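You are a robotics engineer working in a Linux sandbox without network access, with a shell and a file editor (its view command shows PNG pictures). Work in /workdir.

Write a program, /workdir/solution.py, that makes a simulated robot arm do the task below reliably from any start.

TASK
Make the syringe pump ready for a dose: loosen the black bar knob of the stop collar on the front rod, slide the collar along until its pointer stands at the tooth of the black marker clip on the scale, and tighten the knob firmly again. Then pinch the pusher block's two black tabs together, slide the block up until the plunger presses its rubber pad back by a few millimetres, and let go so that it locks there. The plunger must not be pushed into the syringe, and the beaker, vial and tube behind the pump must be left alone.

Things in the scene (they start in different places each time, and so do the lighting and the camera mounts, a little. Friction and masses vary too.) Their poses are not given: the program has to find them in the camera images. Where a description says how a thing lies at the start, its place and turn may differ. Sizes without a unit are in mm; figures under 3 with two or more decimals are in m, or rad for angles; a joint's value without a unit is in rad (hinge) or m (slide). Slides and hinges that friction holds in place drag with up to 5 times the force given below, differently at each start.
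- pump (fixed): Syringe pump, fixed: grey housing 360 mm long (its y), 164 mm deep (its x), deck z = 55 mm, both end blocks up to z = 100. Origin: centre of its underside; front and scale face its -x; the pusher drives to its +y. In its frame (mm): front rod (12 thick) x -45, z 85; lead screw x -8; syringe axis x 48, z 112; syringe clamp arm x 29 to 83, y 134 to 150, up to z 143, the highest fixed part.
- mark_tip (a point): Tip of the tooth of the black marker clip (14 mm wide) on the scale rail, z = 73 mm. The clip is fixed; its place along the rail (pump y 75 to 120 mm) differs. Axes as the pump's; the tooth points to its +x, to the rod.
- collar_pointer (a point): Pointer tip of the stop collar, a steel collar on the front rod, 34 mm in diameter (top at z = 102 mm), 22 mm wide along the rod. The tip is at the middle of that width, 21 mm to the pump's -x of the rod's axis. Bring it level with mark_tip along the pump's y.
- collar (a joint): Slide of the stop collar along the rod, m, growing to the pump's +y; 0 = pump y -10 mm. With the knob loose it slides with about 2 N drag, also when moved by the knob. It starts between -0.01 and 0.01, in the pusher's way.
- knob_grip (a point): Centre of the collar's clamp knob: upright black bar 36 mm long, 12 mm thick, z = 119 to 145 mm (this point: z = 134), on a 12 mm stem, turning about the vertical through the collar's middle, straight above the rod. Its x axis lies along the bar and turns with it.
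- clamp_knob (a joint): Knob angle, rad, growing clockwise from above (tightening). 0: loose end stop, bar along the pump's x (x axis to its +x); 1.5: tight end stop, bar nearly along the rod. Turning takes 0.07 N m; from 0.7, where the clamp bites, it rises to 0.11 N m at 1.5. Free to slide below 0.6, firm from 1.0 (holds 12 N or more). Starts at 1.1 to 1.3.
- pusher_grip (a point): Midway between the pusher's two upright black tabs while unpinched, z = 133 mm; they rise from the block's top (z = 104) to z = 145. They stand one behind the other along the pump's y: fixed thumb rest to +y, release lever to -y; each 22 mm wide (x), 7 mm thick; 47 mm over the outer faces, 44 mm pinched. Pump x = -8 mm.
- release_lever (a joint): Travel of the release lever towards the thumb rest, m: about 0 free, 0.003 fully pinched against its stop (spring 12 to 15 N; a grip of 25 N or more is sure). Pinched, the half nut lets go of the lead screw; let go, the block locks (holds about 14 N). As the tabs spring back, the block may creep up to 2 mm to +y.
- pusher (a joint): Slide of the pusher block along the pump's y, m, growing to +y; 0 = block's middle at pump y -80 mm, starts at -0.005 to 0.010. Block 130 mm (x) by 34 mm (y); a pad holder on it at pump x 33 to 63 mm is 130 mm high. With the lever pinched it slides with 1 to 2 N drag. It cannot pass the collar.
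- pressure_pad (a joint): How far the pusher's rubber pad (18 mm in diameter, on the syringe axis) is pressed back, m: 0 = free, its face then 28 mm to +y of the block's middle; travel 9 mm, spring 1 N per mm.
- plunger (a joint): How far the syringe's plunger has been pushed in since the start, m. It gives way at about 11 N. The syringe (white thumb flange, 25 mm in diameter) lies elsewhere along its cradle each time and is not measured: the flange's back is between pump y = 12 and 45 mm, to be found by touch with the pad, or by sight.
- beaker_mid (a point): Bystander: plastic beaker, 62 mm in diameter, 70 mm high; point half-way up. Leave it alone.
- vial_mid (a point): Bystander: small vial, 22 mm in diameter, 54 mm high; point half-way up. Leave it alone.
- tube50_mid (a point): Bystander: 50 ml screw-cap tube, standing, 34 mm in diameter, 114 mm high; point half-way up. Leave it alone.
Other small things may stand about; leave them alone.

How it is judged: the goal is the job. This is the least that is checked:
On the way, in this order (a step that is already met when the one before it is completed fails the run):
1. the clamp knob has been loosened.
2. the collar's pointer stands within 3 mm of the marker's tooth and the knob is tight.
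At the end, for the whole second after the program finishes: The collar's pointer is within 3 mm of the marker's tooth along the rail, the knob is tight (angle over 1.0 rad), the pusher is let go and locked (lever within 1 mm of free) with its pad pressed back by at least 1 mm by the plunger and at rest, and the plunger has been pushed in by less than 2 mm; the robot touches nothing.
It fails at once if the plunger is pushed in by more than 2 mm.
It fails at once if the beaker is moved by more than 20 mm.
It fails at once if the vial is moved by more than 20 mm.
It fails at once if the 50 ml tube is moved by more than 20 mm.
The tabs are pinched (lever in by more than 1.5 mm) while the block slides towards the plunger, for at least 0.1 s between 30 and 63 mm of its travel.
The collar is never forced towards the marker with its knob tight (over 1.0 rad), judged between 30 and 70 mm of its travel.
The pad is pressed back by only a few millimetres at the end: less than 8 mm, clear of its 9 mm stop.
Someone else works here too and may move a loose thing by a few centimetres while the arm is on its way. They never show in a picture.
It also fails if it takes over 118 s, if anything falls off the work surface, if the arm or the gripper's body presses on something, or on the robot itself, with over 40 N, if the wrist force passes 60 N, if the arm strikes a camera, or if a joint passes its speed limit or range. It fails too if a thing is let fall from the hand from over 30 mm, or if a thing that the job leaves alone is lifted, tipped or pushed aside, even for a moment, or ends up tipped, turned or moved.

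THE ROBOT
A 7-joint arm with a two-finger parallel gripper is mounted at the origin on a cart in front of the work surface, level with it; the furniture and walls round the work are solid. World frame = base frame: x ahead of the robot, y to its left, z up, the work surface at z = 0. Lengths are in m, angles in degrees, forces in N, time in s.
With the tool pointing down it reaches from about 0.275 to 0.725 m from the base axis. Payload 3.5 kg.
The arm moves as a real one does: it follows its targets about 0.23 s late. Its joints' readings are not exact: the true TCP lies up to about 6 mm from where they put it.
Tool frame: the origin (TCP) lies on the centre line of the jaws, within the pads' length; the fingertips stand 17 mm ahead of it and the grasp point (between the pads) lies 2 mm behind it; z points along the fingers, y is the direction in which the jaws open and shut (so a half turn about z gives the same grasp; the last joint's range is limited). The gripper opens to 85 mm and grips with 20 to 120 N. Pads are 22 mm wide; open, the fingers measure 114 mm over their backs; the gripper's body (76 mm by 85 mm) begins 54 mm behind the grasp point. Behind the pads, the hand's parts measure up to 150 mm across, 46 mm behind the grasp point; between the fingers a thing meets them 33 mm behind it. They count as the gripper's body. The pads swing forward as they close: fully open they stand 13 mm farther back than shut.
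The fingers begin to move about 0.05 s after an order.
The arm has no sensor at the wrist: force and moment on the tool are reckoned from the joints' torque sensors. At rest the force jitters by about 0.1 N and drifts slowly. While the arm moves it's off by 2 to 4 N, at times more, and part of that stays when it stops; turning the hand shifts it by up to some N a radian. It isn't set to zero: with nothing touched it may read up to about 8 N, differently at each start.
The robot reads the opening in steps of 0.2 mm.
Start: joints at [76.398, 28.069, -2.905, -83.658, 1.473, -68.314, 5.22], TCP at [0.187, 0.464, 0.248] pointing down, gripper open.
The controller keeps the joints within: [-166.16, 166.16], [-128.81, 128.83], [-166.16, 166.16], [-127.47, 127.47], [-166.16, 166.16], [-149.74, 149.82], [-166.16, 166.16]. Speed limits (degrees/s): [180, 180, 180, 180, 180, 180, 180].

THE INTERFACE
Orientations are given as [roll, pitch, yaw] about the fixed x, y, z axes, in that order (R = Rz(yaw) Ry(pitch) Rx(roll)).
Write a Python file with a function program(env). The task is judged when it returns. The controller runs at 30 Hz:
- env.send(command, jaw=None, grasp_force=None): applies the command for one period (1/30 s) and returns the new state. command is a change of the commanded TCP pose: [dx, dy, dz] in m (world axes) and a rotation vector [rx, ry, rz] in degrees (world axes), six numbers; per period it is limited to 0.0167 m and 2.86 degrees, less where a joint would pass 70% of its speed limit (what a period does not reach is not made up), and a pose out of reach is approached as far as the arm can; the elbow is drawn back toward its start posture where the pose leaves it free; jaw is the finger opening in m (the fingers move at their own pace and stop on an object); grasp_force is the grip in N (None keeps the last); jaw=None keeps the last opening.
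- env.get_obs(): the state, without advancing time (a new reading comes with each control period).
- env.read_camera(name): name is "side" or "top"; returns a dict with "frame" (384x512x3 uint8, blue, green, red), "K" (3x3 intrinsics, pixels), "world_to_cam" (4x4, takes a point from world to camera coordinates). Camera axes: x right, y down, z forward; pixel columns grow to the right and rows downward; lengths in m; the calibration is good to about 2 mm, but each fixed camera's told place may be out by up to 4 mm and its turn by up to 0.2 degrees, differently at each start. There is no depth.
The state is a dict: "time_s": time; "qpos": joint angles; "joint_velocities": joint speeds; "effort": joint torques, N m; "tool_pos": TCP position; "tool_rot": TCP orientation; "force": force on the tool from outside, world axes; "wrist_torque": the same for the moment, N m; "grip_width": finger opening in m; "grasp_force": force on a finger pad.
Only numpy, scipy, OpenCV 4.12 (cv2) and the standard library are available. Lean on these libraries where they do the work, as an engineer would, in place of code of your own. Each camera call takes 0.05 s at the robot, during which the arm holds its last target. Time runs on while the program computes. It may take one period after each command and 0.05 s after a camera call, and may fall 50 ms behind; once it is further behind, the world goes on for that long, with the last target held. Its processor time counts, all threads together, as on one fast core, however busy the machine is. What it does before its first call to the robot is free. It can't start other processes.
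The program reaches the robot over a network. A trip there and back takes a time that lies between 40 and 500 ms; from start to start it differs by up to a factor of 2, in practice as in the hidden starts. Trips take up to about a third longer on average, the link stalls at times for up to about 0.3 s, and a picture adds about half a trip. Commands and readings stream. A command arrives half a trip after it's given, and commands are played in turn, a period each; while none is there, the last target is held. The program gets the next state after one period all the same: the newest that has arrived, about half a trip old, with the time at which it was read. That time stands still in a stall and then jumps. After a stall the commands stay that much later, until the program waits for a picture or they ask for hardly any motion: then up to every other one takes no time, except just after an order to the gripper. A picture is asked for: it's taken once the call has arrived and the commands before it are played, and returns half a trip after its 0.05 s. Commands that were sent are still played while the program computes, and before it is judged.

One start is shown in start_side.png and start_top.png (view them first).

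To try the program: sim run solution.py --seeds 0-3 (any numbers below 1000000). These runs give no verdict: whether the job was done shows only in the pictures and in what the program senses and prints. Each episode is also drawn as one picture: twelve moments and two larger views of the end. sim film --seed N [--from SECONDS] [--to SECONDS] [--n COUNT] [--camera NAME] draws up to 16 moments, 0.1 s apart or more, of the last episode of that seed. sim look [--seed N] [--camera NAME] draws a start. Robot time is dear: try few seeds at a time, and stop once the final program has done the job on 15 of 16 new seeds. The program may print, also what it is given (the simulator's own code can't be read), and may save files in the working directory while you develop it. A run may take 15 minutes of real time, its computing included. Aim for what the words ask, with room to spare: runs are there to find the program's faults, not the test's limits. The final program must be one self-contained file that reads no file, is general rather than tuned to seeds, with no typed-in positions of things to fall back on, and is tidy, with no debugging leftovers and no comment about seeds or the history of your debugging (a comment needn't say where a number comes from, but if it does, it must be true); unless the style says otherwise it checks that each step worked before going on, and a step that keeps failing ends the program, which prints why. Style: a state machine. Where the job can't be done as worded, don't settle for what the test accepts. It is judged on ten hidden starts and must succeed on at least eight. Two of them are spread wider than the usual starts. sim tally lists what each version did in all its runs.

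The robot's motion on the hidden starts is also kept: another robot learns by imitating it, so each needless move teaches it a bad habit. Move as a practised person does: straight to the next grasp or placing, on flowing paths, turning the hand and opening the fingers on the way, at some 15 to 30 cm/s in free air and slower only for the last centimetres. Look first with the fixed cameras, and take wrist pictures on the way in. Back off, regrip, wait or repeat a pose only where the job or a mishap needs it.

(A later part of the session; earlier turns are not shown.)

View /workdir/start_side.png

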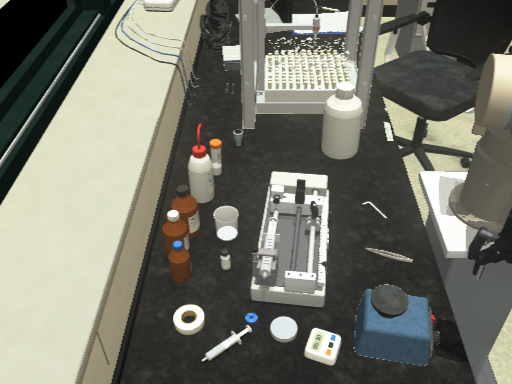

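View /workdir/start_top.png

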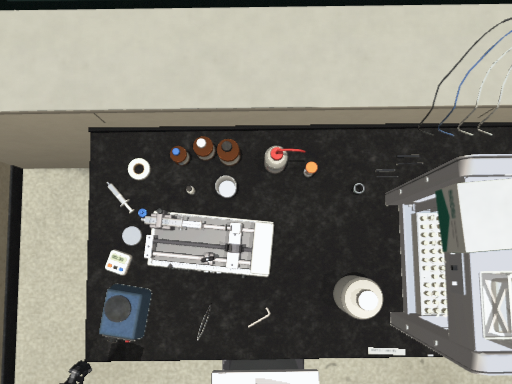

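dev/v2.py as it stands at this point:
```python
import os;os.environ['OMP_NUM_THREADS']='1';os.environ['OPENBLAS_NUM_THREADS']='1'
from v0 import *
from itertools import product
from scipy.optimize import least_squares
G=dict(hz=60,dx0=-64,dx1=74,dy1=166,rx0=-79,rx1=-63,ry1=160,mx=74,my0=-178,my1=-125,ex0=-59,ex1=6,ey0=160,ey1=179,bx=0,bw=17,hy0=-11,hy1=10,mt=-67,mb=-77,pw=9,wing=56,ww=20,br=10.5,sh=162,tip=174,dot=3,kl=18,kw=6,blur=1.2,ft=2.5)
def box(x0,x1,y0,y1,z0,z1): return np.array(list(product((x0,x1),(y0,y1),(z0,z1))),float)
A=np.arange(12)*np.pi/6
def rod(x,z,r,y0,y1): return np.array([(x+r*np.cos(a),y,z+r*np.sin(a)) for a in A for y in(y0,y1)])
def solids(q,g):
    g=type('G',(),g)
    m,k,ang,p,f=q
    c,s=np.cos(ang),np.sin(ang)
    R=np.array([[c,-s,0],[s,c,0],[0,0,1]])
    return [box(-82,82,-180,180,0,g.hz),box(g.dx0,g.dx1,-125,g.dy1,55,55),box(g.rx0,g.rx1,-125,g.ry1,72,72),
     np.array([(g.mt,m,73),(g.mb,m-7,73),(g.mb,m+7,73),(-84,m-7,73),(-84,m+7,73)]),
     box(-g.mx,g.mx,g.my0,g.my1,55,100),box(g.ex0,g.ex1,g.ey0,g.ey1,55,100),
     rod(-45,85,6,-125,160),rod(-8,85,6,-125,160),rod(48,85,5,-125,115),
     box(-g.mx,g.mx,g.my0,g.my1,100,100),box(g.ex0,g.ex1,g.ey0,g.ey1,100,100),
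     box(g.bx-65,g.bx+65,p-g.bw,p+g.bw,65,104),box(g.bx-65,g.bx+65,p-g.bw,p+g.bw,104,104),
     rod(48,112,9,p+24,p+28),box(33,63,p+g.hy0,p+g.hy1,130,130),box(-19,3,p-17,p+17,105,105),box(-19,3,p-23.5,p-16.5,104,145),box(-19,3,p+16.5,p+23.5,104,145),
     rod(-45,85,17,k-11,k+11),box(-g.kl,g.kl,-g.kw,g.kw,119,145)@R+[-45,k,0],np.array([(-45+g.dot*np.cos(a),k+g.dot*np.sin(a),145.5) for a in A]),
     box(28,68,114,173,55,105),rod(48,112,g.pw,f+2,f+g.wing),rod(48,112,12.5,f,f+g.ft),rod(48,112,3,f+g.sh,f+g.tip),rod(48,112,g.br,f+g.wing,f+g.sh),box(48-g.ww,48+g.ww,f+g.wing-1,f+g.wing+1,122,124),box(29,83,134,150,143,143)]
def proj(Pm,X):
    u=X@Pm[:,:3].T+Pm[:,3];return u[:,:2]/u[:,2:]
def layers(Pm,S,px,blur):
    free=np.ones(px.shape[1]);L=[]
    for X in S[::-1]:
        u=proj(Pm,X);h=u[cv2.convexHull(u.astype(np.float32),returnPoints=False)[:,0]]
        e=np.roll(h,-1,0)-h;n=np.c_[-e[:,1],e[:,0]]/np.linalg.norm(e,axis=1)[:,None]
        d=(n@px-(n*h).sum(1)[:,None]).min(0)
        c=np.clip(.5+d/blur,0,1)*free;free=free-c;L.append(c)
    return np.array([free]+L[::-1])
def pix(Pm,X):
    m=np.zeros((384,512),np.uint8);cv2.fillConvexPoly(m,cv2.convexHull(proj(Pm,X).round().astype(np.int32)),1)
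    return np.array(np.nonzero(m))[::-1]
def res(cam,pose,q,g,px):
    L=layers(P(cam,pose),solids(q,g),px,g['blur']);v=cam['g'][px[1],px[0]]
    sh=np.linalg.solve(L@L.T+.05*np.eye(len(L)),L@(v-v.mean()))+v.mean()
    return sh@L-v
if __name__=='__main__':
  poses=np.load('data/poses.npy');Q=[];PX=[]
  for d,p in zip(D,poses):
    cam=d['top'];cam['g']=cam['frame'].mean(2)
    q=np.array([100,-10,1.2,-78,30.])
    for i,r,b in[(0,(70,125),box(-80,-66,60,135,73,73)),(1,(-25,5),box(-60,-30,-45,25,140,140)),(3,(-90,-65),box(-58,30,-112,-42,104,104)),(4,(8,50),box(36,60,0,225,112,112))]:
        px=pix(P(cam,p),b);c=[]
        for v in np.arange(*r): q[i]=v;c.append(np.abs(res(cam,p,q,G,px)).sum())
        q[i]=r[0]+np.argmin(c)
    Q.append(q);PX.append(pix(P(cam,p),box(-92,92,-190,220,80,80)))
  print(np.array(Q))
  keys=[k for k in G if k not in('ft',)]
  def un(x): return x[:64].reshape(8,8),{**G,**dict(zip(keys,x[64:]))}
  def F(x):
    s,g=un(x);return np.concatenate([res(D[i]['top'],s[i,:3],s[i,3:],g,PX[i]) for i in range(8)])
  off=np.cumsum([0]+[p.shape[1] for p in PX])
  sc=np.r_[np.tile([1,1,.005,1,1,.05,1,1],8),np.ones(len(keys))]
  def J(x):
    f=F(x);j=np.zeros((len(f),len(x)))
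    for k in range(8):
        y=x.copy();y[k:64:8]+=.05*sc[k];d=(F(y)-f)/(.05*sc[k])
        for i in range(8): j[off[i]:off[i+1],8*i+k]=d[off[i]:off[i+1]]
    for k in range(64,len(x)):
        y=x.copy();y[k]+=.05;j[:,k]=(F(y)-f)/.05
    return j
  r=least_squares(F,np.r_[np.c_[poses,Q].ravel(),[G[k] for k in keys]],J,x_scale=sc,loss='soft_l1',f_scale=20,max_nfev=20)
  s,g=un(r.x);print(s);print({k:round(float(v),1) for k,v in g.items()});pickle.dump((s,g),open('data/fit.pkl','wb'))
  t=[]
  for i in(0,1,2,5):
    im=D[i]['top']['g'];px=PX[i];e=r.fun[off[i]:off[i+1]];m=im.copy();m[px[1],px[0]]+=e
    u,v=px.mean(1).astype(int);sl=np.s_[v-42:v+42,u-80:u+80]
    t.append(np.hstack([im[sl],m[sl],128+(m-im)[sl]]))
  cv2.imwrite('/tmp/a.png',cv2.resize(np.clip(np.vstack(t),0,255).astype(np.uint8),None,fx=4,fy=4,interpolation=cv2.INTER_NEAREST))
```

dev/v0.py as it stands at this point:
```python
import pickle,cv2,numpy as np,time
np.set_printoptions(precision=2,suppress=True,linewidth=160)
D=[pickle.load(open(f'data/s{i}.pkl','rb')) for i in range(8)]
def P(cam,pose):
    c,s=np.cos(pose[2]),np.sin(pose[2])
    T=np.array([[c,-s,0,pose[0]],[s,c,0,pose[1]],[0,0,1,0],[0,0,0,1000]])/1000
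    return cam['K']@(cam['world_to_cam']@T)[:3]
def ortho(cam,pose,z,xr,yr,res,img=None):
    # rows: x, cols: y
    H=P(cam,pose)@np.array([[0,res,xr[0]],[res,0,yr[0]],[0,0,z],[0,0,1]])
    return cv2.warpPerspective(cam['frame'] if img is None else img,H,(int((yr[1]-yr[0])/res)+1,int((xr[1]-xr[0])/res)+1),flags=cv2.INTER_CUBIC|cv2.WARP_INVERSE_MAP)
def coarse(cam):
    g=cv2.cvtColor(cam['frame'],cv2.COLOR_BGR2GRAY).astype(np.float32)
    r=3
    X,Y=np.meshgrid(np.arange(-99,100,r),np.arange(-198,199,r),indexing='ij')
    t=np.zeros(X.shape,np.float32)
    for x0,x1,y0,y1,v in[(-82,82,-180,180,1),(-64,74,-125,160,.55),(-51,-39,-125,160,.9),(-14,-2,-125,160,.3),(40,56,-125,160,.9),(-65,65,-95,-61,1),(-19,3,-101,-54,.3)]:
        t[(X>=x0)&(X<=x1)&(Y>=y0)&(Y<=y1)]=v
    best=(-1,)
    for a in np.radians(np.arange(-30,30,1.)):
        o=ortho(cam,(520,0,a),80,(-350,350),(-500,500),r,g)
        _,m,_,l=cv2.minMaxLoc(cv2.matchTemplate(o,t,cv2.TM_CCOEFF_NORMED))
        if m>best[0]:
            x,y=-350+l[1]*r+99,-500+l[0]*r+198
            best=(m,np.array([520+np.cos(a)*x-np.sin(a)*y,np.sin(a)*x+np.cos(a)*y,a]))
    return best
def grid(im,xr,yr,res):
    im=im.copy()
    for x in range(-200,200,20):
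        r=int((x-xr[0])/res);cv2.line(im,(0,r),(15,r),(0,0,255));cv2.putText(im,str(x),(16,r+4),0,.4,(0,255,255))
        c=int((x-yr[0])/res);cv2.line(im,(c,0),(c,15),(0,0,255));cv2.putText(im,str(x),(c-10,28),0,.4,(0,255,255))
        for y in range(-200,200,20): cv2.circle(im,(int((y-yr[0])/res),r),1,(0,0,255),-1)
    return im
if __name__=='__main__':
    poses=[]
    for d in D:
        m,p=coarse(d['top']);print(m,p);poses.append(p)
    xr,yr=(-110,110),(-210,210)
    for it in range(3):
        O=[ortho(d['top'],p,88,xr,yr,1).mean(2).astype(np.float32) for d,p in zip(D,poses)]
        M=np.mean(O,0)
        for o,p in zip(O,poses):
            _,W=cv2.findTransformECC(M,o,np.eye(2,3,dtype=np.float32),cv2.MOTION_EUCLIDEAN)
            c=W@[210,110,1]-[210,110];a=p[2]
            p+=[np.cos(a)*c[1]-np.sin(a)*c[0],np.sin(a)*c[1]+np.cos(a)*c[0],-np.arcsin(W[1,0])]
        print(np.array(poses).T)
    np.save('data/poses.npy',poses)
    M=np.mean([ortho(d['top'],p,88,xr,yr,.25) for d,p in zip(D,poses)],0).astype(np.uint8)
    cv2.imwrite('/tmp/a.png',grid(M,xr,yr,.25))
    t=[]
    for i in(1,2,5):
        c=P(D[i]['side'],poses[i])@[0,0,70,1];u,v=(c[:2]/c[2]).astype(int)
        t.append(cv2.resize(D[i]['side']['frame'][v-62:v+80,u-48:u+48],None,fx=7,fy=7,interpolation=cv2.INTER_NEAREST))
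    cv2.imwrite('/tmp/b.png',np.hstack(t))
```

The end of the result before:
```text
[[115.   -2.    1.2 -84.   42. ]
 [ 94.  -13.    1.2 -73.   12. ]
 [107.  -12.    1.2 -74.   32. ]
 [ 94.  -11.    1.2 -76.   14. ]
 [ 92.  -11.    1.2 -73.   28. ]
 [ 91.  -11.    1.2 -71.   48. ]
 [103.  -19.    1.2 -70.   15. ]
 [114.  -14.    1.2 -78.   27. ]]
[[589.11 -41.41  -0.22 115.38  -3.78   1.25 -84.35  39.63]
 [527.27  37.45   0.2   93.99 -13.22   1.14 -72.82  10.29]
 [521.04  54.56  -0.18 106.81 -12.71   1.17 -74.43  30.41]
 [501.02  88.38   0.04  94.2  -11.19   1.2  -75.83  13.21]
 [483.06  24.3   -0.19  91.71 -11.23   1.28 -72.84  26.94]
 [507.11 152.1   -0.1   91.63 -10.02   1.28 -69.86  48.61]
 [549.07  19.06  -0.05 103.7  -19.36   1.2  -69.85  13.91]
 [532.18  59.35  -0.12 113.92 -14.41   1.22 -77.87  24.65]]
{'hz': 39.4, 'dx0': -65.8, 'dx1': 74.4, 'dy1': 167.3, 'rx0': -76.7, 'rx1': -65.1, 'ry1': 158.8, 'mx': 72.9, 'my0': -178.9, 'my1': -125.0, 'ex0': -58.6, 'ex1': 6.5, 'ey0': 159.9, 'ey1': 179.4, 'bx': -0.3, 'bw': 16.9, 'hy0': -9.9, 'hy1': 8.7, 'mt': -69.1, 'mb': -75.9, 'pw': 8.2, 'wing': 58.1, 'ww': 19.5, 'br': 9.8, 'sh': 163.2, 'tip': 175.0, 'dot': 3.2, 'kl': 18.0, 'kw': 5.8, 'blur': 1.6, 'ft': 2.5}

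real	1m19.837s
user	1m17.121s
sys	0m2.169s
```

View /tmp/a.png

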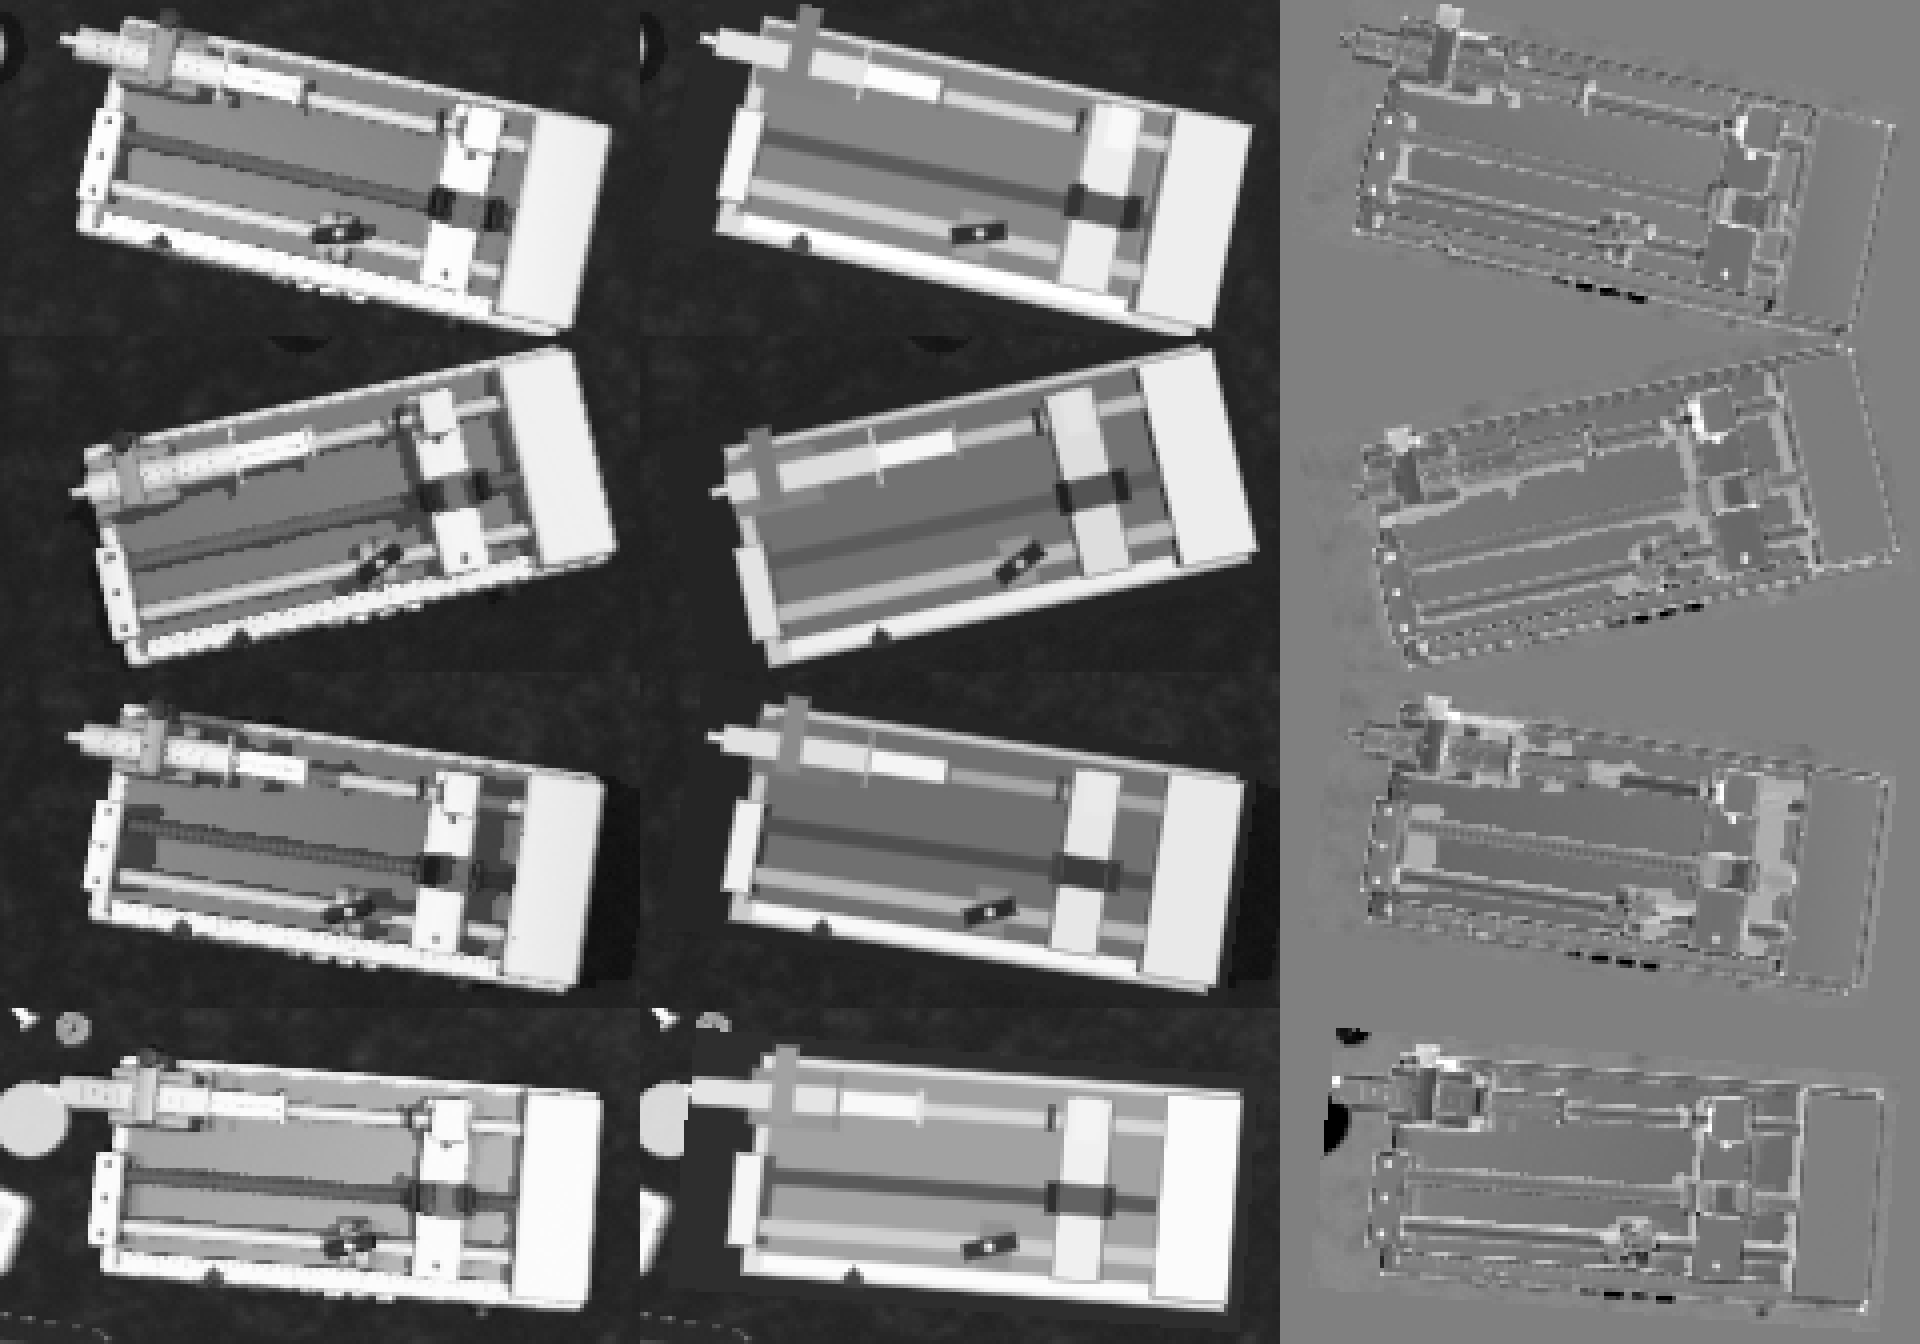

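```bash
cd /workdir; cat > dev/v3.py <<'E'
from v2 import *
s,g=pickle.load(open('data/fit.pkl','rb'))
def blk(n,x0,x1,y0,y1,z0,z1): return [(n+'s',box(x0,x1,y0,y1,z0,z1)),(n+'f',box(x0,x1,y1-.01,y1,z0,z1)),(n,box(x0,x1,y0,y1,z1,z1))]
def solids(q):
    m,k,ang,p,f=q
    c,s=np.cos(ang),np.sin(ang)
    R=np.array([[c,-s,0],[s,c,0],[0,0,1]])
    return [*blk('h',-81,81,-179,179,4,57),('deck',box(-66,74,-125,167,55,55)),*blk('rail',-78,-63.5,-125,159,57,72),
     ('mark',np.array([(x,m+y,z) for x,y in[(-69,0),(-76,7),(-76,-7),(-82,7),(-82,-7)] for z in(72,74)])),
     *blk('m',-73,73,-179,-125,55,100),
     ('r1',rod(-45,85,6,-125,p)),('r2',rod(-8,85,6,-125,p)),('r3',rod(48,85,5,-125,p)),
     *blk('b',-65,65,p-17,p+17,64,104),
     ('r1',rod(-45,85,6,p+17,k)),('r2',rod(-8,85,6,p+17,160)),('r3',rod(48,85,5,p+17,115)),
     *blk('ho',33,63,p-10,p+9,104,130),('pad',rod(48,112,9,p+24,p+28)),('pl',box(-19,3,p-17,p+17,105,105)),('tab',box(-19,3,p-23.5,p-16.5,104,145)),('tab',box(-19,3,p+16.5,p+23.5,104,145)),
     ('col',rod(-45,85,17,k-11,k+11)),('colf',rod(-45,85,17,k+10.99,k+11)),('r1',rod(-45,85,6,k+11,160)),*blk('e',-58.6,6.5,160,179.4,55,100),
     ('knob',np.array([(-45+6*np.cos(a),k+6*np.sin(a),z) for a in A for z in(102,120)])),
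     ('knob',np.array([(12*np.sign(np.cos(a+.26))+6*np.cos(a+.26),6*np.sin(a+.26),z) for a in A for z in(119,145)])@R+[-45,k,0]),('dot',np.array([(-45+3.2*np.cos(a),k+3.2*np.sin(a),145.5) for a in A])),
     ('cr',box(28,68,114,168,55,105)),('w',rod(48,112,12.5,f,f+2.5)),('wf',rod(48,112,12.5,f+2.49,f+2.5)),('w',rod(48,112,8.2,f+2.5,f+56)),('ba',box(28,68,f+55,f+57,119,123)),('ba',rod(48,112,10,f+56,f+161)),('ba',rod(48,112,3,f+161,f+173)),('cl',box(29,83,134,150,137,143))]
def res(cam,pose,q,px):
    S=solids(q);L=layers(P(cam,pose),[x for _,x in S],px,1.4);v=cam['g'][px[1],px[0]]
    _,idx=np.unique(['']+[n for n,_ in S],return_inverse=True);L=np.eye(idx.max()+1)[idx].T@L
    sh=np.linalg.solve(L@L.T+.05*np.eye(len(L)),L@(v-v.mean()))+v.mean()
    return sh@L-v
t=[]
s[:,7]+=2;s[5,7]=44
for i,d in enumerate(D):
  for n in('top','side'):
    cam=d[n];cam['g']=cam['frame'].mean(2);pose=s[i,:3];q=s[i,3:].copy()
    px=pix(P(cam,pose),box(-90,90,-190,190,0,110))
    r=least_squares(lambda x:res(cam,pose+(x-100)*[1,1,.005],q,px),np.full(3,100.),diff_step=1e-3,loss='soft_l1',f_scale=20,max_nfev=25);pose=pose+(r.x-100)*[1,1,.005]
    out=[]
    m,k,_,p,f=q
    for j,b in[([0],box(-79,-66,m-18,m+18,73,73)),([1,2],box(-60,-30,k-25,k+25,119,145)),([3],box(-58,30,p-30,p+30,104,145)),([4],box(30,66,f-12,f+20,105,125)),([4],box(25,71,f+44,f+68,105,125)),([4],box(34,62,f+150,f+180,112,112))]:
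        px2=pix(P(cam,pose),b);sc=np.array([1,1,.05,1,1])[j]
        def F(x): qq=q.copy();qq[j]+=(x-100)*sc;return res(cam,pose,qq,px2)
        out+=list(q[j]+sc*(least_squares(F,np.full(len(j),100.),diff_step=1e-3,loss='soft_l1',f_scale=20).x-100))
    print(i,n.ljust(4),(pose-s[i,:3])*[1,1,57.3],'\t',np.array(out))
  if i in(0,1,2,5):
    im=cam['g'];m=im.copy();m[px[1],px[0]]+=r.fun
    u,v=px.mean(1).astype(int);sl=np.s_[v-75:v+75,u-55:u+55]
    t.append(np.vstack([im[sl],m[sl]]))
cv2.imwrite('/tmp/a.png',cv2.resize(np.clip(np.hstack(t),0,255).astype(np.uint8),None,fx=4,fy=4,interpolation=cv2.INTER_NEAREST))
E
time python3 dev/v3.py
```

View /tmp/a.png

```text
0 top  [-0.8   0.24  0.  ] 	 [115.33  -3.45   1.28 -84.19  42.97  42.16  42.05]
0 side [-5.1  11.04 -0.04] 	 [114.96   0.57   1.29 -84.23  41.79  41.74  40.01]
1 top  [-0.11  0.15  0.  ] 	 [ 93.89 -13.22   1.14 -73.05  14.45  12.24  12.14]
1 side [ 1.8  -4.65 -0.03] 	 [ 94.85 -13.94   1.19 -73.52  12.77   8.07  10.86]
2 top  [-0.18  0.02  0.01] 	 [106.83 -12.25   1.19 -74.59  34.06  33.13  32.86]
2 side [2.35 9.5  0.04] 	 [108.17  -6.82   1.19 -72.57  33.39  31.15  31.61]
3 top  [ 0.11 -0.06  0.02] 	 [ 94.29 -10.9    1.24 -75.85  17.61  15.53  15.51]
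3 side [-0.28  1.75 -0.07] 	 [ 94.84 -12.25   1.31 -76.61  15.1    9.9   12.98]
4 top  [0.23 0.04 0.02] 	 [ 91.55 -11.32   1.27 -72.95  30.3   29.49  28.69]
4 side [5.8  3.41 0.23] 	 [ 90.77  -9.97   1.26 -72.54  29.64  23.11  26.15]
5 top  [0.02 0.51 0.01] 	 [ 91.08 -10.26   1.29 -69.7   44.21  44.92  52.25]
5 side [0.8  1.92 0.26] 	 [ 91.84  -9.9    1.31 -70.42  44.05  37.87  41.81]
6 top  [-0.33 -0.03  0.01] 	 [103.57 -19.02   1.25 -69.8   16.13  16.17  16.09]
6 side [-1.09  7.17 -0.25] 	 [103.22 -20.82   1.3  -70.56  15.81  16.17  13.25]
7 top  [-0.11  0.02  0.  ] 	 [113.79 -14.46   1.21 -77.91  26.65  27.35  26.87]
7 side [-1.3   2.89 -0.04] 	 [114.02 -13.94   1.18 -78.53  27.07  31.35  24.87]

real	0m29.902s
user	0m28.715s
sys	0m0.839s
```

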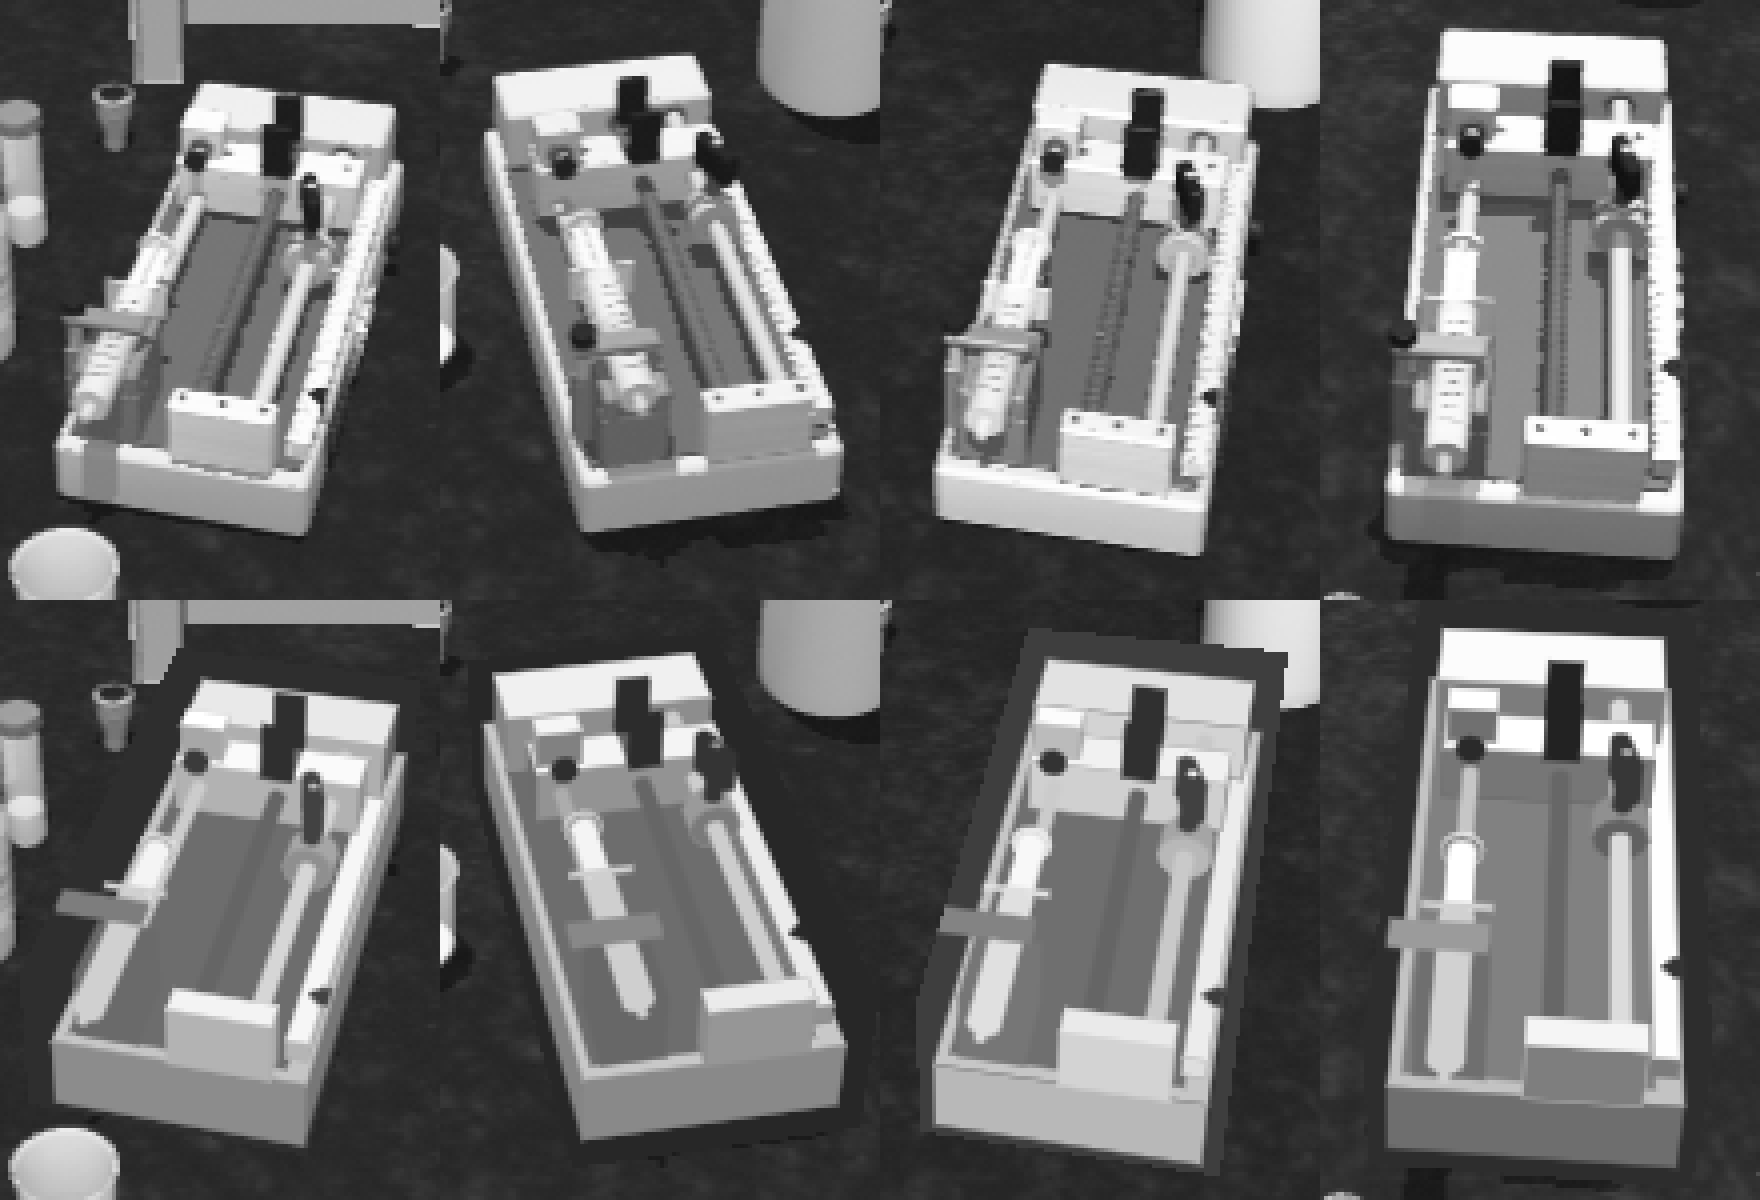

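```bash
cd /workdir; cat > dev/a_vision.py <<'E'
"""Make the syringe pump ready for a dose.

A solid model of the pump is fitted to the fixed cameras' pictures. That gives the
distances between its parts to about a millimetre, but their places only to some
millimetres, so each grasp is centred by touch and each slide is measured from the grasp.

Lengths are in mm, angles in rad and forces in N, in the pump's frame unless noted.
"""
from collections import namedtuple
from itertools import product

import cv2
import numpy as np
from scipy.interpolate import BPoly
from scipy.optimize import least_squares
from scipy.spatial.transform import Rotation

ROD_X, SCREW_X, SYRINGE_X = -45.0, -8.0, 48.0
ROD_Z, SYRINGE_Z = 85.0, 112.0

# The knob's angle, and the y of marker, collar, pusher block and thumb flange's back.
Parts = namedtuple("Parts", "marker collar knob pusher flange")
SEARCH = Parts(marker=(65, 130), collar=(-30, 10), knob=(0.9, 1.5),
               pusher=(-95, -60), flange=(4, 53))
SEARCH_STEP = Parts(marker=2.5, collar=2.0, knob=0.1, pusher=3.0, flange=2.0)


class StepFailed(Exception):
    """A step did not work and trying again will not help."""


# ---------------------------------------------------------------- pump model

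RING = np.array([(np.cos(a), np.sin(a)) for a in (np.arange(12) + 0.5) * np.pi / 6])


def box(xs, ys, zs):
    return np.array(list(product(xs, ys, zs)), float)


def prism(outline, zs):
    return np.column_stack([np.tile(outline, (len(zs), 1)), np.repeat(zs, len(outline))])


def rod(x, z, radius, ys):
    return prism(radius * RING + (x, z), ys)[:, [0, 2, 1]]


def block(name, xs, ys, zs):
    """A box whose flanks, +y face and top are shaded separately."""
    return [(name + " flank", box(xs, ys, zs)), (name + " face", box(xs, ys[1:], zs)),
            (name, box(xs, ys, zs[1:]))]


def turn_z(angle):
    c, s = np.cos(angle), np.sin(angle)
    return np.array([[c, -s, 0], [s, c, 0], [0, 0, 1]])


def pump_solids(parts):
    """(surface name, corners of a convex solid), each drawn over those before it."""
    marker, collar, knob, pusher, flange = parts
    clip = np.array([(-69, 0), (-76, 7), (-76, -7), (-82, 7), (-82, -7)]) + (0, marker)
    bar = prism(6 * RING + np.sign(RING) * (12, 0), (119, 145)) @ turn_z(knob)

    def rods(front_ys, screw_ys, rear_ys):
        return [("front rod", rod(ROD_X, ROD_Z, 6, front_ys)),
                ("screw", rod(SCREW_X, ROD_Z, 6, screw_ys)),
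                ("rear rod", rod(SYRINGE_X, ROD_Z, 5, rear_ys))]

    def syringe(radius, *ys):
        return rod(SYRINGE_X, SYRINGE_Z, radius, flange + np.array(ys))

    return [
        *block("housing", (-81, 81), (-179, 179), (4, 57)),
        ("deck", box((-66, 74), (-125, 167), (55,))),
        *block("rail", (-78, -63.5), (-125, 159), (57, 72)),
        ("marker", prism(clip, (72, 74))),
        *block("motor", (-73, 73), (-179, -125), (55, 100)),
        *rods((-125, pusher), (-125, pusher), (-125, pusher)),
        *block("pusher", (-65, 65), (pusher - 17, pusher + 17), (64, 104)),
        *rods((pusher + 17, collar), (pusher + 17, 160), (pusher + 17, 115)),
        *block("holder", (33, 63), (pusher - 10, pusher + 9), (104, 130)),
        ("pad", rod(SYRINGE_X, SYRINGE_Z, 9, min(pusher + 28, flange) - np.array([4, 0]))),
        ("plate", box((-19, 3), (pusher - 17, pusher + 17), (105,))),
        ("tab", box((-19, 3), (pusher - 23.5, pusher - 16.5), (104, 145))),
        ("tab", box((-19, 3), (pusher + 16.5, pusher + 23.5), (104, 145))),
        ("collar", rod(ROD_X, ROD_Z, 17, (collar - 11, collar + 11))),
        ("collar face", rod(ROD_X, ROD_Z, 17, (collar + 11,))),
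        ("front rod", rod(ROD_X, ROD_Z, 6, (collar + 11, 160))),
        *block("bearing", (-58.6, 6.5), (160, 179.4), (55, 100)),
        ("knob", prism(6 * RING + (ROD_X, collar), (102, 120))),
        ("knob", bar + (ROD_X, collar, 0)),
        ("knob cap", prism(3.2 * RING + (ROD_X, collar), (145.5,))),
        ("cradle", box((28, 68), (114, 168), (55, 105))),
        ("plunger", syringe(12.5, 0, 2.5)),
        ("flange face", syringe(12.5, 2.5)),
        ("plunger", syringe(8.2, 2.5, 56)),
        ("barrel", box((28, 68), (flange + 55, flange + 57), (119, 123))),
        ("barrel", syringe(10, 56, 161)),
        ("barrel", syringe(3, 161, 173)),
        ("clamp", box((29, 83), (134, 150), (137, 143))),
    ]


# ---------------------------------------------------------------- vision

class View:
    """One camera's picture, and the pump's pose (world x, y, yaw) as that camera sees it."""

    EDGE_BLUR = 1.4     # pixels
    OUTLIER = 20.0      # grey levels

    def __init__(self, env, camera, pose=None):
        shot = env.read_camera(camera)
        self.grey = shot["frame"].mean(axis=2, dtype=np.float32)
        self.world_to_image = shot["K"] @ (shot["world_to_cam"][:3] * [1, 1, 1, 1000])
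        self.pose = pose

    def projection(self, pose):
        placement = np.eye(4)
        placement[:3, :3], placement[:2, 3] = turn_z(pose[2]), pose[:2]
        return self.world_to_image @ placement

    @staticmethod
    def outline(solid, projection):
        corners = cv2.perspectiveTransform(solid[:, None], projection)
        return cv2.convexHull(corners.astype(np.float32))[:, 0]

    def pixels(self, region):
        """Columns and rows of the pixels that show a convex region."""
        outline = self.outline(region, self.projection(self.pose)).round().astype(np.int32)
        mask = cv2.fillConvexPoly(np.zeros(self.grey.shape, np.uint8), outline, 1)
        return np.array(np.nonzero(mask))[::-1]

    def compare(self, pose, parts, pixels):
        """Draw the model with the best grey for each surface; return the errors and greys."""
        projection, points = self.projection(pose), pixels.astype(np.float32)
        low, high = points.min(axis=1) - 1, points.max(axis=1) + 1
        uncovered, cover = np.ones(points.shape[1], np.float32), {}
        for name, solid in reversed(pump_solids(parts)):
            corners = self.outline(solid, projection)
            if (corners.min(axis=0) > high).any() or (corners.max(axis=0) < low).any():
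                continue
            inward = (np.roll(corners, -1, axis=0) - corners) @ np.float32([[0, 1], [-1, 0]])
            inward /= np.linalg.norm(inward, axis=1, keepdims=True)
            depth = (inward @ points - (inward * corners).sum(axis=1)[:, None]).min(axis=0)
            share = np.clip(0.5 + depth / self.EDGE_BLUR, 0, 1) * uncovered
            cover[name] = cover.get(name, 0) + share
            uncovered -= share
        cover["bench"] = uncovered
        layers = np.array(list(cover.values()), float)
        seen = self.grey[pixels[1], pixels[0]]
        greys = seen.mean() + np.linalg.solve(layers @ layers.T + 0.05 * np.eye(len(layers)),
                                              layers @ (seen - seen.mean()))
        return greys @ layers - seen, dict(zip(cover, greys))

    def minimise(self, errors, start, scale):
        """Robust least squares, with differences large enough to span rounding noise."""
        def jacobian(x):
            here = errors(x)
            return np.column_stack([(errors(x + step) - here) / step.sum()
                                    for step in 0.05 * np.diag(scale)])
        return least_squares(errors, start, jacobian, x_scale=scale, loss="soft_l1",
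                             f_scale=self.OUTLIER, ftol=3e-4, max_nfev=20).x

    def search_pose(self, centre, reach, yaws, template):
        """Match a template, rectified at rod height, near a place; return the best score."""
        best, half = -1.0, (np.array(template.shape) - 1) / 2
        for yaw in yaws:
            plan = self.plan((*centre, yaw), reach)
            _, score, _, (col, row) = cv2.minMaxLoc(
                cv2.matchTemplate(plan, template, cv2.TM_CCOEFF_NORMED))
            if score > best:
                shift = turn_z(yaw)[:2, :2] @ (((row, col) + half) * PLAN_CELL - reach)
                best, self.pose = score, np.append(centre + shift, yaw)
        return best

    def plan(self, pose, reach):
        """The picture rectified at rod height, rows along the pose's x and columns along its y."""
        cells = [[0, PLAN_CELL, -reach[0]], [PLAN_CELL, 0, -reach[1]], [0, 0, ROD_Z], [0, 0, 1]]
        size = [2 * r // PLAN_CELL + 1 for r in reach[::-1]]
        return cv2.warpPerspective(self.grey, self.projection(pose) @ cells, size,
                                   flags=cv2.INTER_LINEAR | cv2.WARP_INVERSE_MAP)

    def refine_pose(self, parts):
        pixels = self.pixels(box((-90, 90), (-190, 190), (0, 110)))[:, ::3]
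        self.pose = self.minimise(lambda pose: self.compare(pose, parts, pixels)[0],
                                  self.pose, [2.0, 2.0, 0.01])

    def scan(self, parts, name, limits, region):
        """Try one part all over its range and keep the best fit."""
        pixels = self.pixels(region)
        trials = [parts._replace(**{name: value})
                  for value in np.arange(*limits, getattr(SEARCH_STEP, name))]
        return min(trials, key=lambda p: np.abs(self.compare(self.pose, p, pixels)[0]).sum())

    def refine(self, parts, names, region):
        """Fit the named parts to a fraction of a pixel."""
        pixels = self.pixels(region)

        def placed(values):
            return parts._replace(**dict(zip(names, values)))
        return placed(self.minimise(lambda v: self.compare(self.pose, placed(v), pixels)[0],
                                    [getattr(parts, n) for n in names],
                                    [getattr(SEARCH_STEP, n) for n in names]))

    def shows(self, parts, region, dark, light):
        """Whether a black surface stands out against a light one where the model puts them."""
        greys = self.compare(self.pose, parts, self.pixels(region))[1]
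        return greys[dark] < 0.6 * greys[light]


PLAN_CELL = 4


def pump_template():
    """Rough brightness of the pump from above, laid out as View.plan does."""
    x, y = np.mgrid[-100:101:PLAN_CELL, -200:201:PLAN_CELL]
    template = np.zeros(x.shape, np.float32)
    for xs, ys, brightness in [((-80, 80), (-178, 178), 1.0), ((-64, 73), (-125, 160), 0.55),
                               ((-51, -39), (-125, 160), 0.9), ((-14, -2), (-125, 160), 0.3),
                               ((40, 56), (-125, 160), 0.9)]:
        template[(x >= xs[0]) & (x <= xs[1]) & (y >= ys[0]) & (y <= ys[1])] = brightness
    return template


def marker_region(low, high):
    return box((-79, -66), (low - 16, high + 16), (73,))


def knob_region(low, high):
    return box((-60, -30), (low - 24, high + 24), (119, 145))


def pusher_region(low, high):
    return box((-58, 30), (low - 30, high + 30), (104, 145))


def syringe_region(low, high, half_width=18):
    return box((SYRINGE_X - half_width, SYRINGE_X + half_width), (low, high), (105, 125))


def measure_flange(top, side, parts):
    """Median over the syringe's landmarks, since a shadow or clutter can spoil any one."""
    y = parts.flange
    landmarks = [(top, syringe_region(y - 12, y + 20)),           # thumb flange
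                 (side, syringe_region(y - 12, y + 20)),
                 (top, syringe_region(y + 44, y + 68, 23)),       # barrel's wings
                 (top, syringe_region(y + 150, y + 180, 14))]     # barrel's nose
    return np.array([view.refine(parts, ["flange"], region).flange for view, region in landmarks])


def survey(top, side):
    """Find the pump in both views and return its parts, or None if the pictures are unclear."""
    template = pump_template()
    if top.search_pose(np.array([500.0, 0.0]), (360, 560), np.radians(np.arange(-48, 49, 3)),
                       template) < 0.55:
        return None
    parts = Parts(*np.mean(SEARCH, axis=1))
    top.refine_pose(parts)
    parts = top.scan(parts, "pusher", SEARCH.pusher, pusher_region(*SEARCH.pusher))
    parts = top.scan(parts, "collar", SEARCH.collar, knob_region(*SEARCH.collar))
    parts = top.scan(parts, "marker", SEARCH.marker, marker_region(*SEARCH.marker))
    parts = top.scan(parts, "flange", SEARCH.flange, syringe_region(-6, 112))
    parts = top.refine(parts, ["pusher"], pusher_region(parts.pusher, parts.pusher))
    top.refine_pose(parts)
    for names, region, dark, light in [
            (["pusher"], pusher_region(parts.pusher, parts.pusher), "tab", "pusher"),
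            (["collar", "knob"], knob_region(parts.collar, parts.collar), "knob", "knob cap"),
            (["marker"], marker_region(parts.marker, parts.marker), "marker", "rail")]:
        parts = top.refine(parts, names, region)
        if not top.shows(parts, region, dark, light):
            return None
    side.pose = top.pose
    side.refine_pose(parts)
    flanges = measure_flange(top, side, parts)
    print("flange", parts.flange, flanges.round(1))
    return parts._replace(flange=np.median(flanges))
E
cat > dev/tv.py <<'E'
import os;os.environ['OMP_NUM_THREADS']='1';os.environ['OPENBLAS_NUM_THREADS']='1'
import pickle,time
from a_vision import *
cv2.setNumThreads(1)
np.set_printoptions(precision=2,suppress=True,linewidth=160)
for i in range(8):
    d=pickle.load(open(f'data/s{i}.pkl','rb'))
    class E: read_camera=staticmethod(lambda n:d[n])
    t=time.process_time();top,side=View(E,'top'),View(E,'side');p=survey(top,side)
    print(i,top.pose,side.pose-top.pose,np.array(p),time.process_time()-t)
E
python3 dev/tv.py
```

```text
flange 42.0 [43.1 41.9 42.3 42.1]
0 [588.26 -41.24  -0.22] [-4.32 10.75 -0.  ] [115.44  -3.24   1.29 -84.1   42.21] 0.968752636
flange 12.0 [14.2 12.6 12.1 12. ]
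1 [527.12  37.75   0.2 ] [ 1.83 -4.81 -0.  ] [ 93.66 -13.46   1.14 -73.22  12.36] 0.9386021919999998
flange 34.0 [34.1 34.3 33.2 33. ]
2 [520.83  54.45  -0.18] [2.39 8.74 0.  ] [106.98 -11.98   1.19 -74.47  33.68] 1.1967955080000001
flange 16.0 [18.6 15.2 15.4 15.4]
3 [501.14  88.42   0.04] [-0.29  1.6  -0.  ] [ 94.22 -11.01   1.24 -75.95  15.4 ] 1.167201494
flange 30.0 [30.3 29.6 29.4 28.7]
4 [483.29  24.42  -0.19] [5.6  3.37 0.01] [ 91.47 -11.37   1.27 -72.98  29.51] 1.189909118
flange 44.0 [44.3 44.2 45.3 53.4]
5 [507.1  152.44  -0.1 ] [0.75 1.46 0.01] [ 91.23 -10.09   1.29 -69.49  44.81] 1.0198210539999994
flange 16.0 [16.2 15.1 16.2 16.1]
6 [548.75  19.08  -0.05] [-0.82  7.22 -0.01] [103.53 -19.02   1.26 -69.82  16.11] 1.2363051160000005
flange 28.0 [29.  27.2 27.5 27. ]
7 [532.01  59.28  -0.12] [-1.1   2.96 -0.  ] [113.88 -13.65   1.21 -77.82  27.33] 1.1809392200000008
```

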